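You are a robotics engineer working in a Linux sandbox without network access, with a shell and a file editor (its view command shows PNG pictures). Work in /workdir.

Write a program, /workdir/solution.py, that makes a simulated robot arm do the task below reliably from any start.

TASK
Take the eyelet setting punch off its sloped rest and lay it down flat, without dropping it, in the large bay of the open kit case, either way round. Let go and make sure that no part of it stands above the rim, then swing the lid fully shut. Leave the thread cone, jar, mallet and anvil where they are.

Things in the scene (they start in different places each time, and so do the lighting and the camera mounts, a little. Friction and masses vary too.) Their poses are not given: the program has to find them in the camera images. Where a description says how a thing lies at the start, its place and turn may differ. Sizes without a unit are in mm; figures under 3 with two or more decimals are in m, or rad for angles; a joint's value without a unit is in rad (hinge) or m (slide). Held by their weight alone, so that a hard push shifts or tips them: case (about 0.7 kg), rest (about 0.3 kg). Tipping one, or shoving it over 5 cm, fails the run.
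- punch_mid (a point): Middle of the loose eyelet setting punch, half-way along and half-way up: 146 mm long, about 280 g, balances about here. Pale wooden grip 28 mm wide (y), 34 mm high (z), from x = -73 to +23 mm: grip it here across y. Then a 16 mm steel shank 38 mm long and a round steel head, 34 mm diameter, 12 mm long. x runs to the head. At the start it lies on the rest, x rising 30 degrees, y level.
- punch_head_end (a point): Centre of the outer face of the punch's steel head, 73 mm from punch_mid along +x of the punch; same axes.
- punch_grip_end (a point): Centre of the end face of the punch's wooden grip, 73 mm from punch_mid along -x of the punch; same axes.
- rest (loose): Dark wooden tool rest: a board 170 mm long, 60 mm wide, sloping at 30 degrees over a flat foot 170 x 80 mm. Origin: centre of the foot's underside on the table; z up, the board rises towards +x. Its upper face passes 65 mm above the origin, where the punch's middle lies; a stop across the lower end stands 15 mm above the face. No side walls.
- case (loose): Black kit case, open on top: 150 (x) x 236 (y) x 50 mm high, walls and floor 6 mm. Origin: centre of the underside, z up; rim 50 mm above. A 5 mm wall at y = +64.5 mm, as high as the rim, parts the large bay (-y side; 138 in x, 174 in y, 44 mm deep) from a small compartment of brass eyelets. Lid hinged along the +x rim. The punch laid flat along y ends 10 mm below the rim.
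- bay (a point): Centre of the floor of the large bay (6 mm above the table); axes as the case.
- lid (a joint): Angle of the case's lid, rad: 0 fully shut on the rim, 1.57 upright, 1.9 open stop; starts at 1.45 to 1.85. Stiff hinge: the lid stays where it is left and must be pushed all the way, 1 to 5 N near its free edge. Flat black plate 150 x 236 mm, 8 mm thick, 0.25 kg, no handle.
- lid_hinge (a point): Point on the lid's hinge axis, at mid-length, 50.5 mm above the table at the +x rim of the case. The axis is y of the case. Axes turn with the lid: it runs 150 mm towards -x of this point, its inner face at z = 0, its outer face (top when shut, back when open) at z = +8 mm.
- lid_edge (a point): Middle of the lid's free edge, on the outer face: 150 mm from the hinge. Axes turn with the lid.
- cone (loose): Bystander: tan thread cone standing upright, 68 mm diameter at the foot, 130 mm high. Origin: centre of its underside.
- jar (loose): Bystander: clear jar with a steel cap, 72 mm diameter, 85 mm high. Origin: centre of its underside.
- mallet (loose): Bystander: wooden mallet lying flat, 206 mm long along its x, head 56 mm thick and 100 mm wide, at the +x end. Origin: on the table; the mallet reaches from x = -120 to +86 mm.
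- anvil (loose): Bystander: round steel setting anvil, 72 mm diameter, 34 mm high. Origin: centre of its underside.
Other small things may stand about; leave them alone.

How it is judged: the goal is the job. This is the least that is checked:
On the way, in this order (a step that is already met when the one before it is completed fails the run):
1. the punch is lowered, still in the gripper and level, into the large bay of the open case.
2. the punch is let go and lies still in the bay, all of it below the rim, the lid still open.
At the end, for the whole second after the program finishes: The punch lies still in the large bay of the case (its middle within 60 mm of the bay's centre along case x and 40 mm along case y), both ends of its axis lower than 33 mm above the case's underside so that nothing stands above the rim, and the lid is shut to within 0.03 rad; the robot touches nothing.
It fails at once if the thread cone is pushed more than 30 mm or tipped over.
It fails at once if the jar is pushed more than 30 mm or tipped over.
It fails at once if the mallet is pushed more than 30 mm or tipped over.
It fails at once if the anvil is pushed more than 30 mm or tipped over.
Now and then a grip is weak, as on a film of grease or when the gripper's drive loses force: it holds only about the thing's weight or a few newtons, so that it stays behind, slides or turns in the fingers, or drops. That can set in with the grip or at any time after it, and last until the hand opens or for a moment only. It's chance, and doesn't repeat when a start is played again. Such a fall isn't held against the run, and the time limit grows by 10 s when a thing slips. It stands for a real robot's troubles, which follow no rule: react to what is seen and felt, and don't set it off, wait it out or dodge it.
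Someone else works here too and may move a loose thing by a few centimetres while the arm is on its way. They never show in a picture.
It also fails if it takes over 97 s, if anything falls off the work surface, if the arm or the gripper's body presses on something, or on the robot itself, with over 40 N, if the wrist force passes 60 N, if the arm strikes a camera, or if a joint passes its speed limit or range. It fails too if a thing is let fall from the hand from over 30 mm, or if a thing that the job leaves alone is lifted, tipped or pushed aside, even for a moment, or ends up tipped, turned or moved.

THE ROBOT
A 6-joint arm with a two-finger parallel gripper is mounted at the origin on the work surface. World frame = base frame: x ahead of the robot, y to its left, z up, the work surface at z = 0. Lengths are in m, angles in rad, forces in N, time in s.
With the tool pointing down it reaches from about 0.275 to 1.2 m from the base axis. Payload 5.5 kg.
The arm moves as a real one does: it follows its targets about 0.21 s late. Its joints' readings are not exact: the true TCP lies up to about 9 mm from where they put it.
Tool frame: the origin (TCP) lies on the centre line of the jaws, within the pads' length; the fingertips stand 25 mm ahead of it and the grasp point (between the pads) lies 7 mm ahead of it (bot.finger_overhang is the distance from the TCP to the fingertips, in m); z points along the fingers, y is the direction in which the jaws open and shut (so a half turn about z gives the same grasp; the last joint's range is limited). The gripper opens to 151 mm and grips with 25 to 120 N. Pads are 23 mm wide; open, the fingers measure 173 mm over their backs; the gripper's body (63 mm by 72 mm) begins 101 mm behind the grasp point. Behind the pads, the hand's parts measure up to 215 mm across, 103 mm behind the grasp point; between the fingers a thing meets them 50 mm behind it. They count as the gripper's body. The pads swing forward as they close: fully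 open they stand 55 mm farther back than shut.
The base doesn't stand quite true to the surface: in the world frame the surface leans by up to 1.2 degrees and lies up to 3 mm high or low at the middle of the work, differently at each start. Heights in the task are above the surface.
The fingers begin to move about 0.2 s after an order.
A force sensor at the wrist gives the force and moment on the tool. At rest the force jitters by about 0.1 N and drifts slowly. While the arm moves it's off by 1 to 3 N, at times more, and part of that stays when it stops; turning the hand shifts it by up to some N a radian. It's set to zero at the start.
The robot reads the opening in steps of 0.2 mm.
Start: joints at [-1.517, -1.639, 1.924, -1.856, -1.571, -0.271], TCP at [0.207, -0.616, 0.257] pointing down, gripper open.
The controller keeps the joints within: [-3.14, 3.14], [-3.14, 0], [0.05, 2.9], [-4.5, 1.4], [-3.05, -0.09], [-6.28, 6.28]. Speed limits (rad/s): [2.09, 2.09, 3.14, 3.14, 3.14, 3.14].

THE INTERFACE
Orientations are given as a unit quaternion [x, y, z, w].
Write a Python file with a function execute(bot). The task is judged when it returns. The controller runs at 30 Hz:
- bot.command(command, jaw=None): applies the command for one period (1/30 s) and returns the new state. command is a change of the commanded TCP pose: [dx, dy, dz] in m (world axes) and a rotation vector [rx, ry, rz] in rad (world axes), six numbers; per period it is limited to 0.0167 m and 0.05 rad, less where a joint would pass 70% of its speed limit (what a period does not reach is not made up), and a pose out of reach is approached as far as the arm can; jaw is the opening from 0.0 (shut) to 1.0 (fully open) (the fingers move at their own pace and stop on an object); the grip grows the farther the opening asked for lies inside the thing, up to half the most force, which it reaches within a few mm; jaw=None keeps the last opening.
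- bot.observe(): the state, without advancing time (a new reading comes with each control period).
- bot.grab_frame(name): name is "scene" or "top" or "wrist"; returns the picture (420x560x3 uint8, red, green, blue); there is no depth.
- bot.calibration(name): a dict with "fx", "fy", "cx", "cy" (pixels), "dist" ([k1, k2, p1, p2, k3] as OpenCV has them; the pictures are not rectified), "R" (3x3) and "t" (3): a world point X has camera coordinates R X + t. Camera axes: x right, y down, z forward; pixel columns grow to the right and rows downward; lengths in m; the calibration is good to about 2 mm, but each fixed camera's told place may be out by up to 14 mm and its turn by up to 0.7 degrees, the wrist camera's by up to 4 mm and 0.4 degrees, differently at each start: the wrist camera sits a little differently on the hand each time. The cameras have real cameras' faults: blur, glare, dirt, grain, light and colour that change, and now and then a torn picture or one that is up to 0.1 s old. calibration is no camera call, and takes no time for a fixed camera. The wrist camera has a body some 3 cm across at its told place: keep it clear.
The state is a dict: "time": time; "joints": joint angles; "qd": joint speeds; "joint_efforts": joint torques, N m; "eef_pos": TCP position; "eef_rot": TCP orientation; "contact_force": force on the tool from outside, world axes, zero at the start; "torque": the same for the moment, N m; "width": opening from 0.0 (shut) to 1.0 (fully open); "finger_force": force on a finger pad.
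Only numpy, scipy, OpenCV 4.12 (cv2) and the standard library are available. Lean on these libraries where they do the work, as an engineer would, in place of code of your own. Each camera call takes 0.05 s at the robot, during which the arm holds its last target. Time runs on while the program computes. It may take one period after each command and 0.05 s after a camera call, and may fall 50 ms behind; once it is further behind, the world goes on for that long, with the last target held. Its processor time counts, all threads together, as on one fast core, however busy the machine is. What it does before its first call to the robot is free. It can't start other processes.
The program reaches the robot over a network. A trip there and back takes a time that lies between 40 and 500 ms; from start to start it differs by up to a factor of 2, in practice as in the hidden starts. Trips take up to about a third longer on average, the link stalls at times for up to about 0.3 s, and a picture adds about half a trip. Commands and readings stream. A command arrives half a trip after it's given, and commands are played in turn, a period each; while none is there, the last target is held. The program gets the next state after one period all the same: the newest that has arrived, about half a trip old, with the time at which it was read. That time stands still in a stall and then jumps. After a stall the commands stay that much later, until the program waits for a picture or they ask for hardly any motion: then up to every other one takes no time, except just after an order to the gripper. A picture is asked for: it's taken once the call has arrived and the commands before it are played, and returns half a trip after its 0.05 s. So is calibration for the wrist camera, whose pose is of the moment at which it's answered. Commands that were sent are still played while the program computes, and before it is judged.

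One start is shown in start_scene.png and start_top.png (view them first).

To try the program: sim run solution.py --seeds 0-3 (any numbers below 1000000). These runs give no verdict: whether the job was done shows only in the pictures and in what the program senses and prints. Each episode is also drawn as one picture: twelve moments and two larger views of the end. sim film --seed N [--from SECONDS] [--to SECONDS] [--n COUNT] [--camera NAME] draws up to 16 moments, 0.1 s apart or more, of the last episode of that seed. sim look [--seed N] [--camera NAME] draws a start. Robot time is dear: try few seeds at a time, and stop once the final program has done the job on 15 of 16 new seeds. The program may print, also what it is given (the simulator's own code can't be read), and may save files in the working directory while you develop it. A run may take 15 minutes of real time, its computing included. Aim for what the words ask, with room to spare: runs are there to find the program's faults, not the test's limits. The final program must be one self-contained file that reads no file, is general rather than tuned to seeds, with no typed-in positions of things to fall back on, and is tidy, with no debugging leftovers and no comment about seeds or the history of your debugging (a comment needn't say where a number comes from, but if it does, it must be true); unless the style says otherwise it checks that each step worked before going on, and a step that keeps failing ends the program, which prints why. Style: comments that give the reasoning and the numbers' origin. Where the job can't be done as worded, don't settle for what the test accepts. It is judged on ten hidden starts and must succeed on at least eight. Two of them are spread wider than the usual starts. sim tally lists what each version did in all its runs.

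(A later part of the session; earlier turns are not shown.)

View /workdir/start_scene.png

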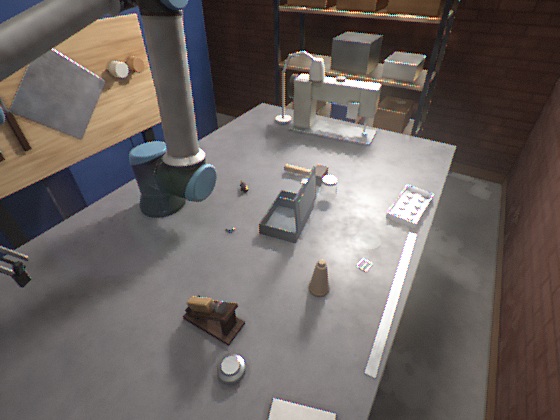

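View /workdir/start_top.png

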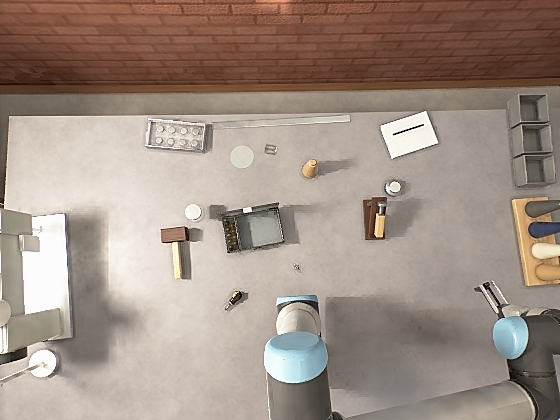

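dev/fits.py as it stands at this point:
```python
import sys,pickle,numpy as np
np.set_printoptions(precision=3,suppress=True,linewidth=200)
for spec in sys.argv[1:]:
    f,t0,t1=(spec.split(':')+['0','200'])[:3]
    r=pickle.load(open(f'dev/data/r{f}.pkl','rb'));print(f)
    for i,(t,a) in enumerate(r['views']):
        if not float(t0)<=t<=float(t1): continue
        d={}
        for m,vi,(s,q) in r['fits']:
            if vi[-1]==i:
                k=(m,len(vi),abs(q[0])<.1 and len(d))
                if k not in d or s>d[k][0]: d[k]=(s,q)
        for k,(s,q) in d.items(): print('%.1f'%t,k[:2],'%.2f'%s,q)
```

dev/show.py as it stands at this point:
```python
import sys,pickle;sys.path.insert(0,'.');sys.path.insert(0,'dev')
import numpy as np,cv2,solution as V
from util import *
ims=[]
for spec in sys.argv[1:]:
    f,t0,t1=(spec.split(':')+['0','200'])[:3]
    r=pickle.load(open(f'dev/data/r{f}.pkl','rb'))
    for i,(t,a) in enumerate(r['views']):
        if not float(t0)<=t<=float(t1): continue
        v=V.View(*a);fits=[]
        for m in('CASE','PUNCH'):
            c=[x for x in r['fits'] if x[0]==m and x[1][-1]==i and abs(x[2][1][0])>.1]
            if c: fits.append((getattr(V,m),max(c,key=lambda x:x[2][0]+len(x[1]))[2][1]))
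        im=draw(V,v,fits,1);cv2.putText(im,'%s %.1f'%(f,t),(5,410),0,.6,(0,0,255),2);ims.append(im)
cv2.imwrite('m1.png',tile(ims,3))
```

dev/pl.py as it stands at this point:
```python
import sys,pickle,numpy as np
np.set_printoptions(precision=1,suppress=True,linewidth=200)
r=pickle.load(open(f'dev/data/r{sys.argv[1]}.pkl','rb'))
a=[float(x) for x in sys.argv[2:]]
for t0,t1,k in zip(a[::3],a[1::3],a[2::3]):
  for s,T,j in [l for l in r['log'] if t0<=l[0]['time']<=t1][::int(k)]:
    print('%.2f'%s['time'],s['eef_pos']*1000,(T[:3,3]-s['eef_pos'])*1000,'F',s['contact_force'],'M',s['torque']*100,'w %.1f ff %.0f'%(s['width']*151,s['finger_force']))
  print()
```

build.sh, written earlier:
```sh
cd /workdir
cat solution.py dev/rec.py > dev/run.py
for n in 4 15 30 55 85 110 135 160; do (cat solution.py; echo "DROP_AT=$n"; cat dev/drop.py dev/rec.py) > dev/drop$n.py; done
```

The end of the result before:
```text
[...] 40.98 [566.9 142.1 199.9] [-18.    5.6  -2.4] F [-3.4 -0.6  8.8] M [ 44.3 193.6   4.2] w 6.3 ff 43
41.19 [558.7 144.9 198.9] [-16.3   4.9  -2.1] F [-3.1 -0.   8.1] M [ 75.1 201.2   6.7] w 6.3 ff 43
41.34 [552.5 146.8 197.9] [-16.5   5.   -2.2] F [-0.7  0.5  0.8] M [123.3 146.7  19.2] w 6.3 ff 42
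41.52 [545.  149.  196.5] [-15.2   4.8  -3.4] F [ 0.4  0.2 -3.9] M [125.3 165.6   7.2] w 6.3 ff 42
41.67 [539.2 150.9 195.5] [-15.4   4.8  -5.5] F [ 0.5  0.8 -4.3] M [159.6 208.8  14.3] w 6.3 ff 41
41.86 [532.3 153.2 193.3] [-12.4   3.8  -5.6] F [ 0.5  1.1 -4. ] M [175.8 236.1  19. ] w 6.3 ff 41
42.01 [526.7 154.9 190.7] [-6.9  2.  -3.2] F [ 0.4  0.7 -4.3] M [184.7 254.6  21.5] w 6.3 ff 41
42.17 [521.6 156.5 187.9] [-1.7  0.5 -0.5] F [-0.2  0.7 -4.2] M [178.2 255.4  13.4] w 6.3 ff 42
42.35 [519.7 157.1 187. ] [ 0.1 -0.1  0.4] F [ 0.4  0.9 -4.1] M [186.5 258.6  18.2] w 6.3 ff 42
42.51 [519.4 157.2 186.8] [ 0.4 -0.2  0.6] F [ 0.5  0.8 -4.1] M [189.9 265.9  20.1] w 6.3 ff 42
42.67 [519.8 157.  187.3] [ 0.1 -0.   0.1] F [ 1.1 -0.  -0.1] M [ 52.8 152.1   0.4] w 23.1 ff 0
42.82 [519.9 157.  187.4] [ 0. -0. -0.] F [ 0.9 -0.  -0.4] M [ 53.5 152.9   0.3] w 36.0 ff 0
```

```bash
cd /workdir; cat > dev/ends.py <<'E'
import sys,cv2,numpy as np
ims=[]
for f in sys.argv[1:]:
    i=cv2.imread(f);a=cv2.resize(i[675:1000,100:520],(336,260));b=cv2.resize(i[225:450,900:1200],(347,260));c=cv2.resize(i[450:675,900:1200],(347,260))
    cv2.putText(a,f[10:-4],(5,250),0,.7,(0,0,255),2);ims.append(np.hstack([a,b,c]))
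if len(ims)%2: ims.append(0*ims[0])
cv2.imwrite('m2.png',np.vstack([np.hstack(ims[i:i+2]) for i in range(0,len(ims),2)]))
E
python3 dev/ends.py pics/film_23_18.png pics/film_26_3?.png
cat > dev/turn.py <<'E'


def _install_turn():
    global plan_grasp
    pg, pk = plan_grasp, Job.pick
    S = dict(first=True)
    def plan_grasp(*a):
        T, o = pg(*a)
        return (T @ frame((0.008, 0, 0), pitch=TURN) if S['first'] else T), o
    def pick(self, *a):
        h = pk(self, *a)
        if S['first']:
            print('   TRUE', h); h = np.array([0, 0, -GRIP_DEPTH, 0, 0, 0.])
        S['first'] = False
        return h
    Job.pick = pick
_install_turn()
E
echo '(cat solution.py; echo "TURN=0.45"; cat dev/turn.py dev/rec.py) > dev/turned.py' >> dev/build.sh; sh dev/build.sh
sim run dev/turned.py --seeds 33; sim run dev/drop15.py --seeds 34; sim run dev/drop135.py --seeds 35; sim run dev/drop55.py --seeds 36
```

View /workdir/m2.png

```text
seed 33: ran (63.23 s, 3.45 s of it while the program computed)
  peaks (forces smoothed over 0.04 s; joint_speed as a share of its limit): {'wrist_N': 24.24, 'joint_speed': 0.48}; upsets: ['case was moved 18 mm at 19.1 s']
  printed:
     16.7 s  punch gripped, opening 26 mm
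       TRUE [ 0.013  0.    -0.009  0.    -0.45   0.   ]
     33.6 s  floor felt +13 mm from where it was seen
     38.8 s  the punch lies flat in the bay
     49.8 s  lid seen at 1.06 rad
     58.4 s  lid stopped +1 mm from where the rim was seen
     61.6 s  lid seen at -0.02 rad
     61.6 s  the lid is shut
    REC /workdir/dev/data/r223677.pkl
seed 33 drawn, picture: /workdir/pics/film_27_33.png
1 run
seed 34: ran (72.53 s, 3.72 s of it while the program computed)
  peaks (forces smoothed over 0.04 s; joint_speed as a share of its limit): {'wrist_N': 26.81, 'joint_speed': 0.57}
  printed:
     14.7 s  punch gripped, opening 26 mm
       DROP 15.1083 [0.454 0.201 0.095]
     16.3 s  the punch slipped out of the fingers
     29.6 s  punch gripped, opening 26 mm
     43.2 s  floor felt -8 mm from where it was seen
     48.2 s  the punch lies flat in the bay
     59.9 s  lid seen at 1.07 rad
     67.8 s  lid stopped +1 mm from where the rim was seen
     70.8 s  lid seen at -0.03 rad
     70.8 s  the lid is shut
    REC /workdir/dev/data/r96369.pkl
seed 34 drawn, picture: /workdir/pics/film_28_34.png
1 run
seed 35: ran (62.52 s, 4.8 s of it while the program computed)
  peaks (forces smoothed over 0.04 s; joint_speed as a share of its limit): {'wrist_N': 24.81, 'joint_speed': 0.49}; upsets: ['case was moved 22 mm at 19.2 s']
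  printed:
     16.8 s  punch gripped, opening 26 mm
       DROP 21.5417 [0.413 0.226 0.115]
     22.6 s  the punch slipped out of the fingers
     29.1 s  NOT AS ASKED: the punch fell flat into the bay, too near a wall to be laid again
     29.1 s  the punch lies flat in the bay
     40.7 s  lid seen at 1.37 rad
     50.9 s  lid seen at 1.13 rad
     57.8 s  lid stopped +5 mm from where the rim was seen
     60.7 s  lid seen at -0.01 rad
     60.7 s  the lid is shut
    REC /workdir/dev/data/r438574.pkl
seed 35 drawn, picture: /workdir/pics/film_29_35.png
1 run
seed 36: ran (32.4 s, 2.4 s of it while the program computed)
  peaks (forces smoothed over 0.04 s; joint_speed as a share of its limit): {'wrist_N': 32.1, 'joint_speed': 0.51}
  printed:
     15.5 s  punch gripped, opening 26 mm
       DROP 17.2417 [0.4   0.158 0.169]
     18.2 s  the punch slipped out of the fingers
     29.9 s  punch gripped, opening 32 mm
     31.0 s  stopped: the punch met something on its way to the case
    REC /workdir/dev/data/r716704.pkl
seed 36 drawn, picture: /workdir/pics/film_30_36.png
1 run
```

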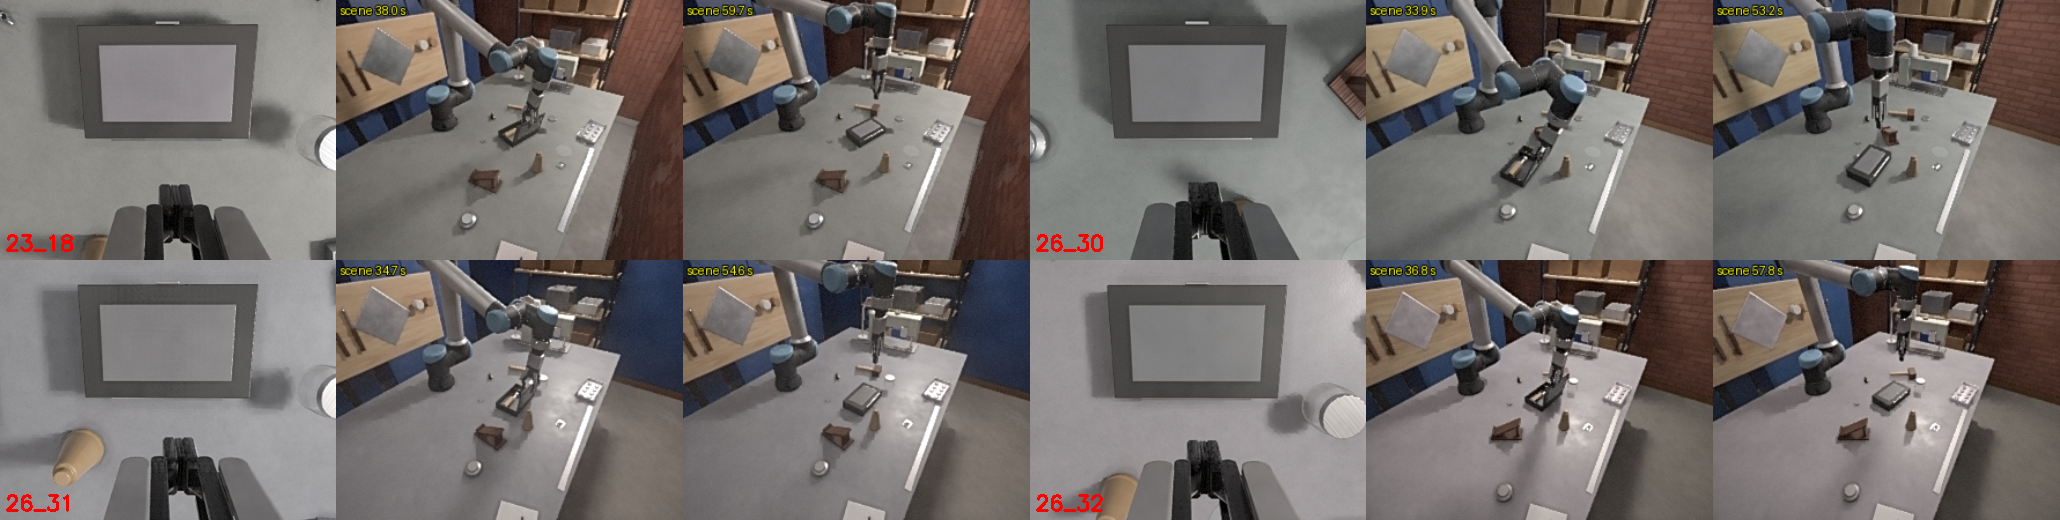

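```bash
cd /workdir; python3 dev/fits.py 223677:18:30 438574:20:52 716704:18:40; python3 dev/show.py 438574:20:52 716704:18:40; python3 dev/pl.py 716704 28.5 31 4;python3 dev/pl.py 438574 32.5 38 8
```

View /workdir/m1.png

```text
223677
22.0 ('CASE', 1) 0.42 [ 0.625  0.259  0.004 -0.161  0.     0.     1.487]
22.0 ('PUNCH', 1) 0.17 [-0.003  0.001 -0.014 -0.012  0.003  0.   ]
22.0 ('PUNCH', 1) 0.38 [ 0.005  0.001 -0.023  0.001 -0.747  0.   ]
22.0 ('PUNCH', 1) 0.38 [ 0.002  0.    -0.019 -0.001 -0.775  0.   ]
22.0 ('PUNCH', 1) 0.34 [-0.001  0.    -0.015 -0.006 -0.874  0.   ]
22.0 ('PUNCH', 1) 0.44 [ 0.009  0.001 -0.023  0.008 -0.526  0.   ]
22.0 ('PUNCH', 1) 0.44 [ 0.009  0.001 -0.024  0.01  -0.517  0.   ]
22.0 ('PUNCH', 1) 0.38 [ 0.013  0.    -0.041  0.003 -0.044  0.   ]
25.5 ('CASE', 1) 0.46 [ 0.625  0.259  0.004 -0.188  0.     0.     1.487]
25.5 ('PUNCH', 1) 0.48 [ 0.009  0.002 -0.024  0.02  -0.524  0.   ]
25.5 ('PUNCH', 1) 0.42 [ 0.004  0.001 -0.022  0.002 -0.751  0.   ]
25.5 ('PUNCH', 1) 0.40 [ 0.002  0.001 -0.017 -0.002 -0.802  0.   ]
25.5 ('PUNCH', 1) 0.38 [-0.006  0.001 -0.008  0.002 -0.98   0.   ]
25.5 ('PUNCH', 1) 0.49 [ 0.01   0.002 -0.025  0.016 -0.525  0.   ]
25.5 ('PUNCH', 1) 0.41 [ 0.012  0.001 -0.041  0.008  0.02   0.   ]
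25.5 ('PUNCH', 1) 0.48 [ 0.009  0.002 -0.024  0.017 -0.534  0.   ]
27.4 ('CASE', 1) 0.38 [ 0.624  0.261  0.003 -0.178  0.     0.     1.483]
27.4 ('PUNCH', 1) 0.46 [ 0.01   0.    -0.024 -0.003 -0.525  0.   ]
27.4 ('PUNCH', 1) 0.39 [-0.004  0.    -0.012 -0.01  -0.942  0.   ]
27.4 ('PUNCH', 1) 0.41 [ 0.005  0.    -0.022 -0.01  -0.75   0.   ]
27.4 ('PUNCH', 1) 0.49 [ 0.012  0.    -0.033 -0.01  -0.399  0.   ]
27.4 ('PUNCH', 1) 0.49 [ 0.011  0.    -0.028 -0.013 -0.487  0.   ]
27.4 ('PUNCH', 1) 0.49 [ 0.009 -0.    -0.024 -0.014 -0.54   0.   ]
27.4 ('PUNCH', 1) 0.49 [ 0.011  0.    -0.03  -0.012 -0.459  0.   ]
29.6 ('PUNCH', 1) 0.51 [ 0.009 -0.    -0.024 -0.014 -0.524  0.   ]
29.6 ('PUNCH', 1) 0.43 [ 0.005  0.    -0.023 -0.009 -0.741  0.   ]
29.6 ('PUNCH', 1) 0.51 [ 0.01  -0.    -0.025 -0.013 -0.522  0.   ]
29.6 ('PUNCH', 1) 0.43 [ 0.003  0.    -0.02  -0.012 -0.78   0.   ]
29.6 ('PUNCH', 1) 0.51 [ 0.01  -0.    -0.025 -0.013 -0.516  0.   ]
29.6 ('PUNCH', 1) 0.40 [-0.004  0.    -0.012 -0.009 -0.933  0.   ]
29.6 ('PUNCH', 1) 0.50 [ 0.012  0.    -0.035 -0.007 -0.316  0.   ]
438574
21.1 ('CASE', 1) 0.38 [0.427 0.237 0.004 0.301 0.    0.    1.81 ]
21.1 ('PUNCH', 1) 0.32 [ 0.001  0.    -0.014  0.008 -0.01   0.   ]
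21.1 ('PUNCH', 1) 0.31 [ 0.002  0.    -0.015  0.009  0.016  0.   ]
21.1 ('PUNCH', 1) 0.31 [-0.     0.    -0.011  0.008 -0.099  0.   ]
21.1 ('PUNCH', 1) 0.31 [ 0.004  0.    -0.017  0.008 -0.013  0.   ]
21.1 ('PUNCH', 1) 0.26 [ 0.003  0.    -0.023  0.007  0.203  0.   ]
21.1 ('PUNCH', 1) 0.31 [ 0.001  0.    -0.011  0.005 -0.171  0.   ]
21.1 ('PUNCH', 1) 0.25 [-0.     0.    -0.041  0.007  0.581  0.   ]
22.4 ('CASE', 1) 0.39 [0.425 0.235 0.004 0.296 0.    0.    1.81 ]
22.4 ('PUNCH', 1) 0.02 [ 0.002  0.001 -0.014  0.01  -0.002  0.   ]
22.4 ('PUNCH', 1) -0.01 [ 0.05   0.004 -0.014  0.     0.994  0.   ]
22.4 ('PUNCH', 1) 0.02 [ 0.049 -0.003 -0.033  0.001  0.999  0.   ]
22.4 ('PUNCH', 1) 0.10 [-0.018 -0.002 -0.014  0.005  0.011  0.   ]
22.4 ('PUNCH', 1) 0.02 [-0.029  0.001 -0.015 -0.     0.801  0.   ]
22.4 ('PUNCH', 1) 0.02 [ 0.043 -0.002 -0.024  0.     0.988  0.   ]
22.4 ('PUNCH', 1) 0.08 [-0.017 -0.002 -0.016  0.002  0.133  0.   ]
26.2 ('CASE', 1) 0.43 [0.43  0.235 0.003 0.298 0.    0.    1.813]
26.2 ('PUNCH', 1) 0.46 [0.389 0.201 0.084 1.863 0.108 0.   ]
29.1 ('PUNCH', 2) 0.51 [ 0.385  0.206  0.024  1.862 -0.022 -0.145]
40.7 ('CASE', 1) 0.41 [0.397 0.226 0.003 0.302 0.    0.    1.367]
50.9 ('CASE', 1) 0.42 [0.405 0.229 0.002 0.3   0.    0.    1.134]
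716704
21.4 ('PUNCH', 1) 0.54 [ 0.425  0.012  0.021  1.207 -0.034  0.   ]
23.9 ('PUNCH', 2) 0.58 [ 0.425  0.013  0.018  1.188 -0.043  1.614]
26.2 ('PUNCH', 1) 0.50 [ 0.424  0.012  0.017  1.192 -0.022  1.571]
26.2 ('PUNCH', 3) 0.56 [ 0.424  0.013  0.016  1.192 -0.023  1.574]
28.52 [424.3  12.6  33.9] [ 0.   0.  -1.5] F [-0.5  0.2 -0.2] M [-1.2  0.8  0.7] w 56.1 ff 0
28.66 [424.3  12.6  33.5] [ 0.   0.  -1.4] F [-0.6  0.3 -0.1] M [-1.   1.2  0.1] w 56.1 ff 0
28.80 [424.4  12.6  32.8] [ 0.   0.  -1.4] F [-0.7  0.4 -0.2] M [-2.8 -0.3 -0.3] w 56.1 ff 0
28.93 [424.4  12.7  32.3] [ 0.   0.  -1.4] F [-0.6  0.4 -0. ] M [-2.8  0.9  1.2] w 56.1 ff 0
29.07 [424.4  12.7  31.7] [ 0.   0.  -1.4] F [-0.7  0.2 -0. ] M [-3.1  1.3  0.7] w 56.1 ff 0
29.20 [424.4  12.7  31.1] [ 0.  0. -1.] F [-0.7  0.1 -0.2] M [-3.4  1.1 -0. ] w 56.1 ff 0
29.32 [424.4  12.7  30.6] [ 0.   0.  -0.5] F [-0.8 -0.  -0.1] M [-2.2  0.1 -0.5] w 56.1 ff 0
29.46 [424.4  12.7  30.3] [ 0.  -0.  -0.2] F [-0.8  0.2  0. ] M [-2.3 -0.  -0.1] w 56.1 ff 0
29.60 [424.4  12.7  30.1] [ 0. -0. -0.] F [-0.7  0.1  0.1] M [-1.2  1.4 -0.8] w 56.1 ff 0
29.72 [425.1  12.4  30.6] [-0.7  0.3 -0.5] F [ 3.1 -0.6 17.6] M [ -45.4 -137.1    1.2] w 39.3 ff 9
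29.84 [425.9  12.1  31.5] [-1.5  0.6 -1.4] F [-6.1  2.8 29.2] M [104.3 248.    0.3] w 32.3 ff 66
30.00 [425.9  12.1  31.5] [-1.6  0.6  0.6] F [-6.1  2.7 29.2] M [100.  241.5  -1.6] w 32.3 ff 66
30.11 [425.9  12.1  31.5] [-1.6  0.4 10.6] F [-6.   2.6 29.2] M [102.2 241.8  -1.6] w 32.3 ff 66
30.27 [425.   12.4  32.1] [-0.8 -0.1 20.6] F [-0.6  0.5 -3.2] M [-1.4  6.3  0.6] w 32.1 ff 61
30.40 [424.   12.6  37.7] [ 1.  -0.3 -5.6] F [-0.8  0.  -2.3] M [-2.4  0.4  1.2] w 32.1 ff 61
30.53 [424.6  12.3  44.7] [  0.4   0.1 -12.5] F [-0.4  0.   0.4] M [-4.7 -2.3  0.2] w 32.1 ff 61
30.59 [425.   12.2  42.5] [  0.1   0.2 -10.3] F [-0.5 -0.1 -1.7] M [-5.  -3.9 -0.2] w 32.1 ff 61
30.80 [424.7  12.5  33.7] [ 0.4 -0.1 -1.6] F [-0.5  0.4 -2.5] M [-3.1  0.9  0.7] w 32.1 ff 61
30.92 [424.8  12.5  32.5] [ 0.3 -0.1 -0.4] F [-0.6  0.3 -2.4] M [-2.6  0.8  1. ] w 32.1 ff 61

32.51 [551.4 225.2 189.9] [-0.1 -0.  -0.4] F [0.6 0.1 0.1] M [ 29.5 -77.    0.8] w 46.1 ff 0
32.78 [551.4 225.2 189.5] [-0. -0. -0.] F [0.7 0.1 0. ] M [ 29.9 -77.2   1.2] w 46.1 ff 0
33.03 [551.4 225.2 189.5] [ 0. -0.  0.] F [ 0.6  0.1 -0. ] M [ 30.  -77.8   0. ] w 19.6 ff 0
33.32 [551.3 225.1 190. ] [ 0.   0.  -0.5] F [-3.  -0.5 12.6] M [-60.8 296.7   3.3] w 6.3 ff 45
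33.58 [551.3 225.1 190. ] [0.1 0.  1.5] F [-3.1 -0.5 12.2] M [-61.4 294.8   3.1] w 6.3 ff 45
33.85 [550.9 225.1 190.8] [-7.4 -2.3  4.7] F [-2.  -0.9  1.4] M [-32.7 104.3  21.6] w 6.3 ff 42
34.12 [546.7 223.8 193.4] [-13.8  -4.3   4.1] F [-0.5 -0.3 -3.9] M [ 12.3 -17.8  10.9] w 6.3 ff 43
34.38 [537.1 220.8 196.3] [-15.   -4.6   1.9] F [-0.1 -0.4 -3.4] M [ -3.8 -14.7  14. ] w 6.3 ff 44
34.65 [526.3 217.4 197.7] [-14.9  -4.5   0.4] F [ 1.3 -1.  -3.2] M [-18.7 -26.2  12.6] w 6.3 ff 44
34.91 [516.1 214.2 198.2] [-15.5  -4.6  -0.9] F [ 0.1 -0.8  2.1] M [-37.7  29.9   9. ] w 6.3 ff 45
35.17 [505.8 210.9 198.4] [-15.8  -4.6  -0.9] F [-2.6 -2.2 11.4] M [-72.2 169.8   4.3] w 6.3 ff 44
35.44 [494.8 207.6 197.9] [-15.3  -4.4  -1. ] F [-0.2 -2.8  1.6] M [-84.8  89.7  -2.2] w 6.3 ff 44
35.72 [483.4 204.2 197. ] [-14.3  -4.3  -3.4] F [ 0.5 -1.4 -2.8] M [-68.6 100.6  -1.3] w 6.3 ff 44
35.98 [473.  201.  194.7] [-13.8  -4.2  -5.7] F [ 0.3 -1.6 -3.3] M [-81.7 138.3  -6.1] w 6.3 ff 44
36.25 [462.9 197.9 190.7] [-5.4 -1.6 -2.7] F [-1.8 -2.4  0.2] M [-91.  195.   -9.5] w 6.3 ff 44
36.52 [458.2 196.5 188.6] [-0.6 -0.1  0.3] F [-4.5 -1.7  5.2] M [-53.4 218.5   7.3] w 6.3 ff 45
36.77 [457.4 196.3 188.4] [0.2 0.1 0.5] F [-2.8 -0.7 -6.1] M [-70.1 329.4   8.8] w 7.9 ff 11
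37.05 [457.5 196.4 189. ] [-0. -0.  0.] F [-1.   0.  -0.4] M [-36.2 141.9  -0.2] w 36.0 ff 0
37.31 [457.6 196.4 189. ] [-6.5 -2.  13.4] F [-1.  -0.  -0.4] M [-36.7 142.4  -0.6] w 36.0 ff 0
37.58 [453.7 195.2 196.4] [-16.9  -5.2  35.3] F [-0.6  0.2 -1.5] M [-36.7 141.7   0.7] w 36.0 ff 0
37.85 [441.3 191.2 223.3] [-5.  -0.9 20.6] F [-1.4 -0.3 -0. ] M [-37.7 141.8  -0.1] w 36.0 ff 0
```

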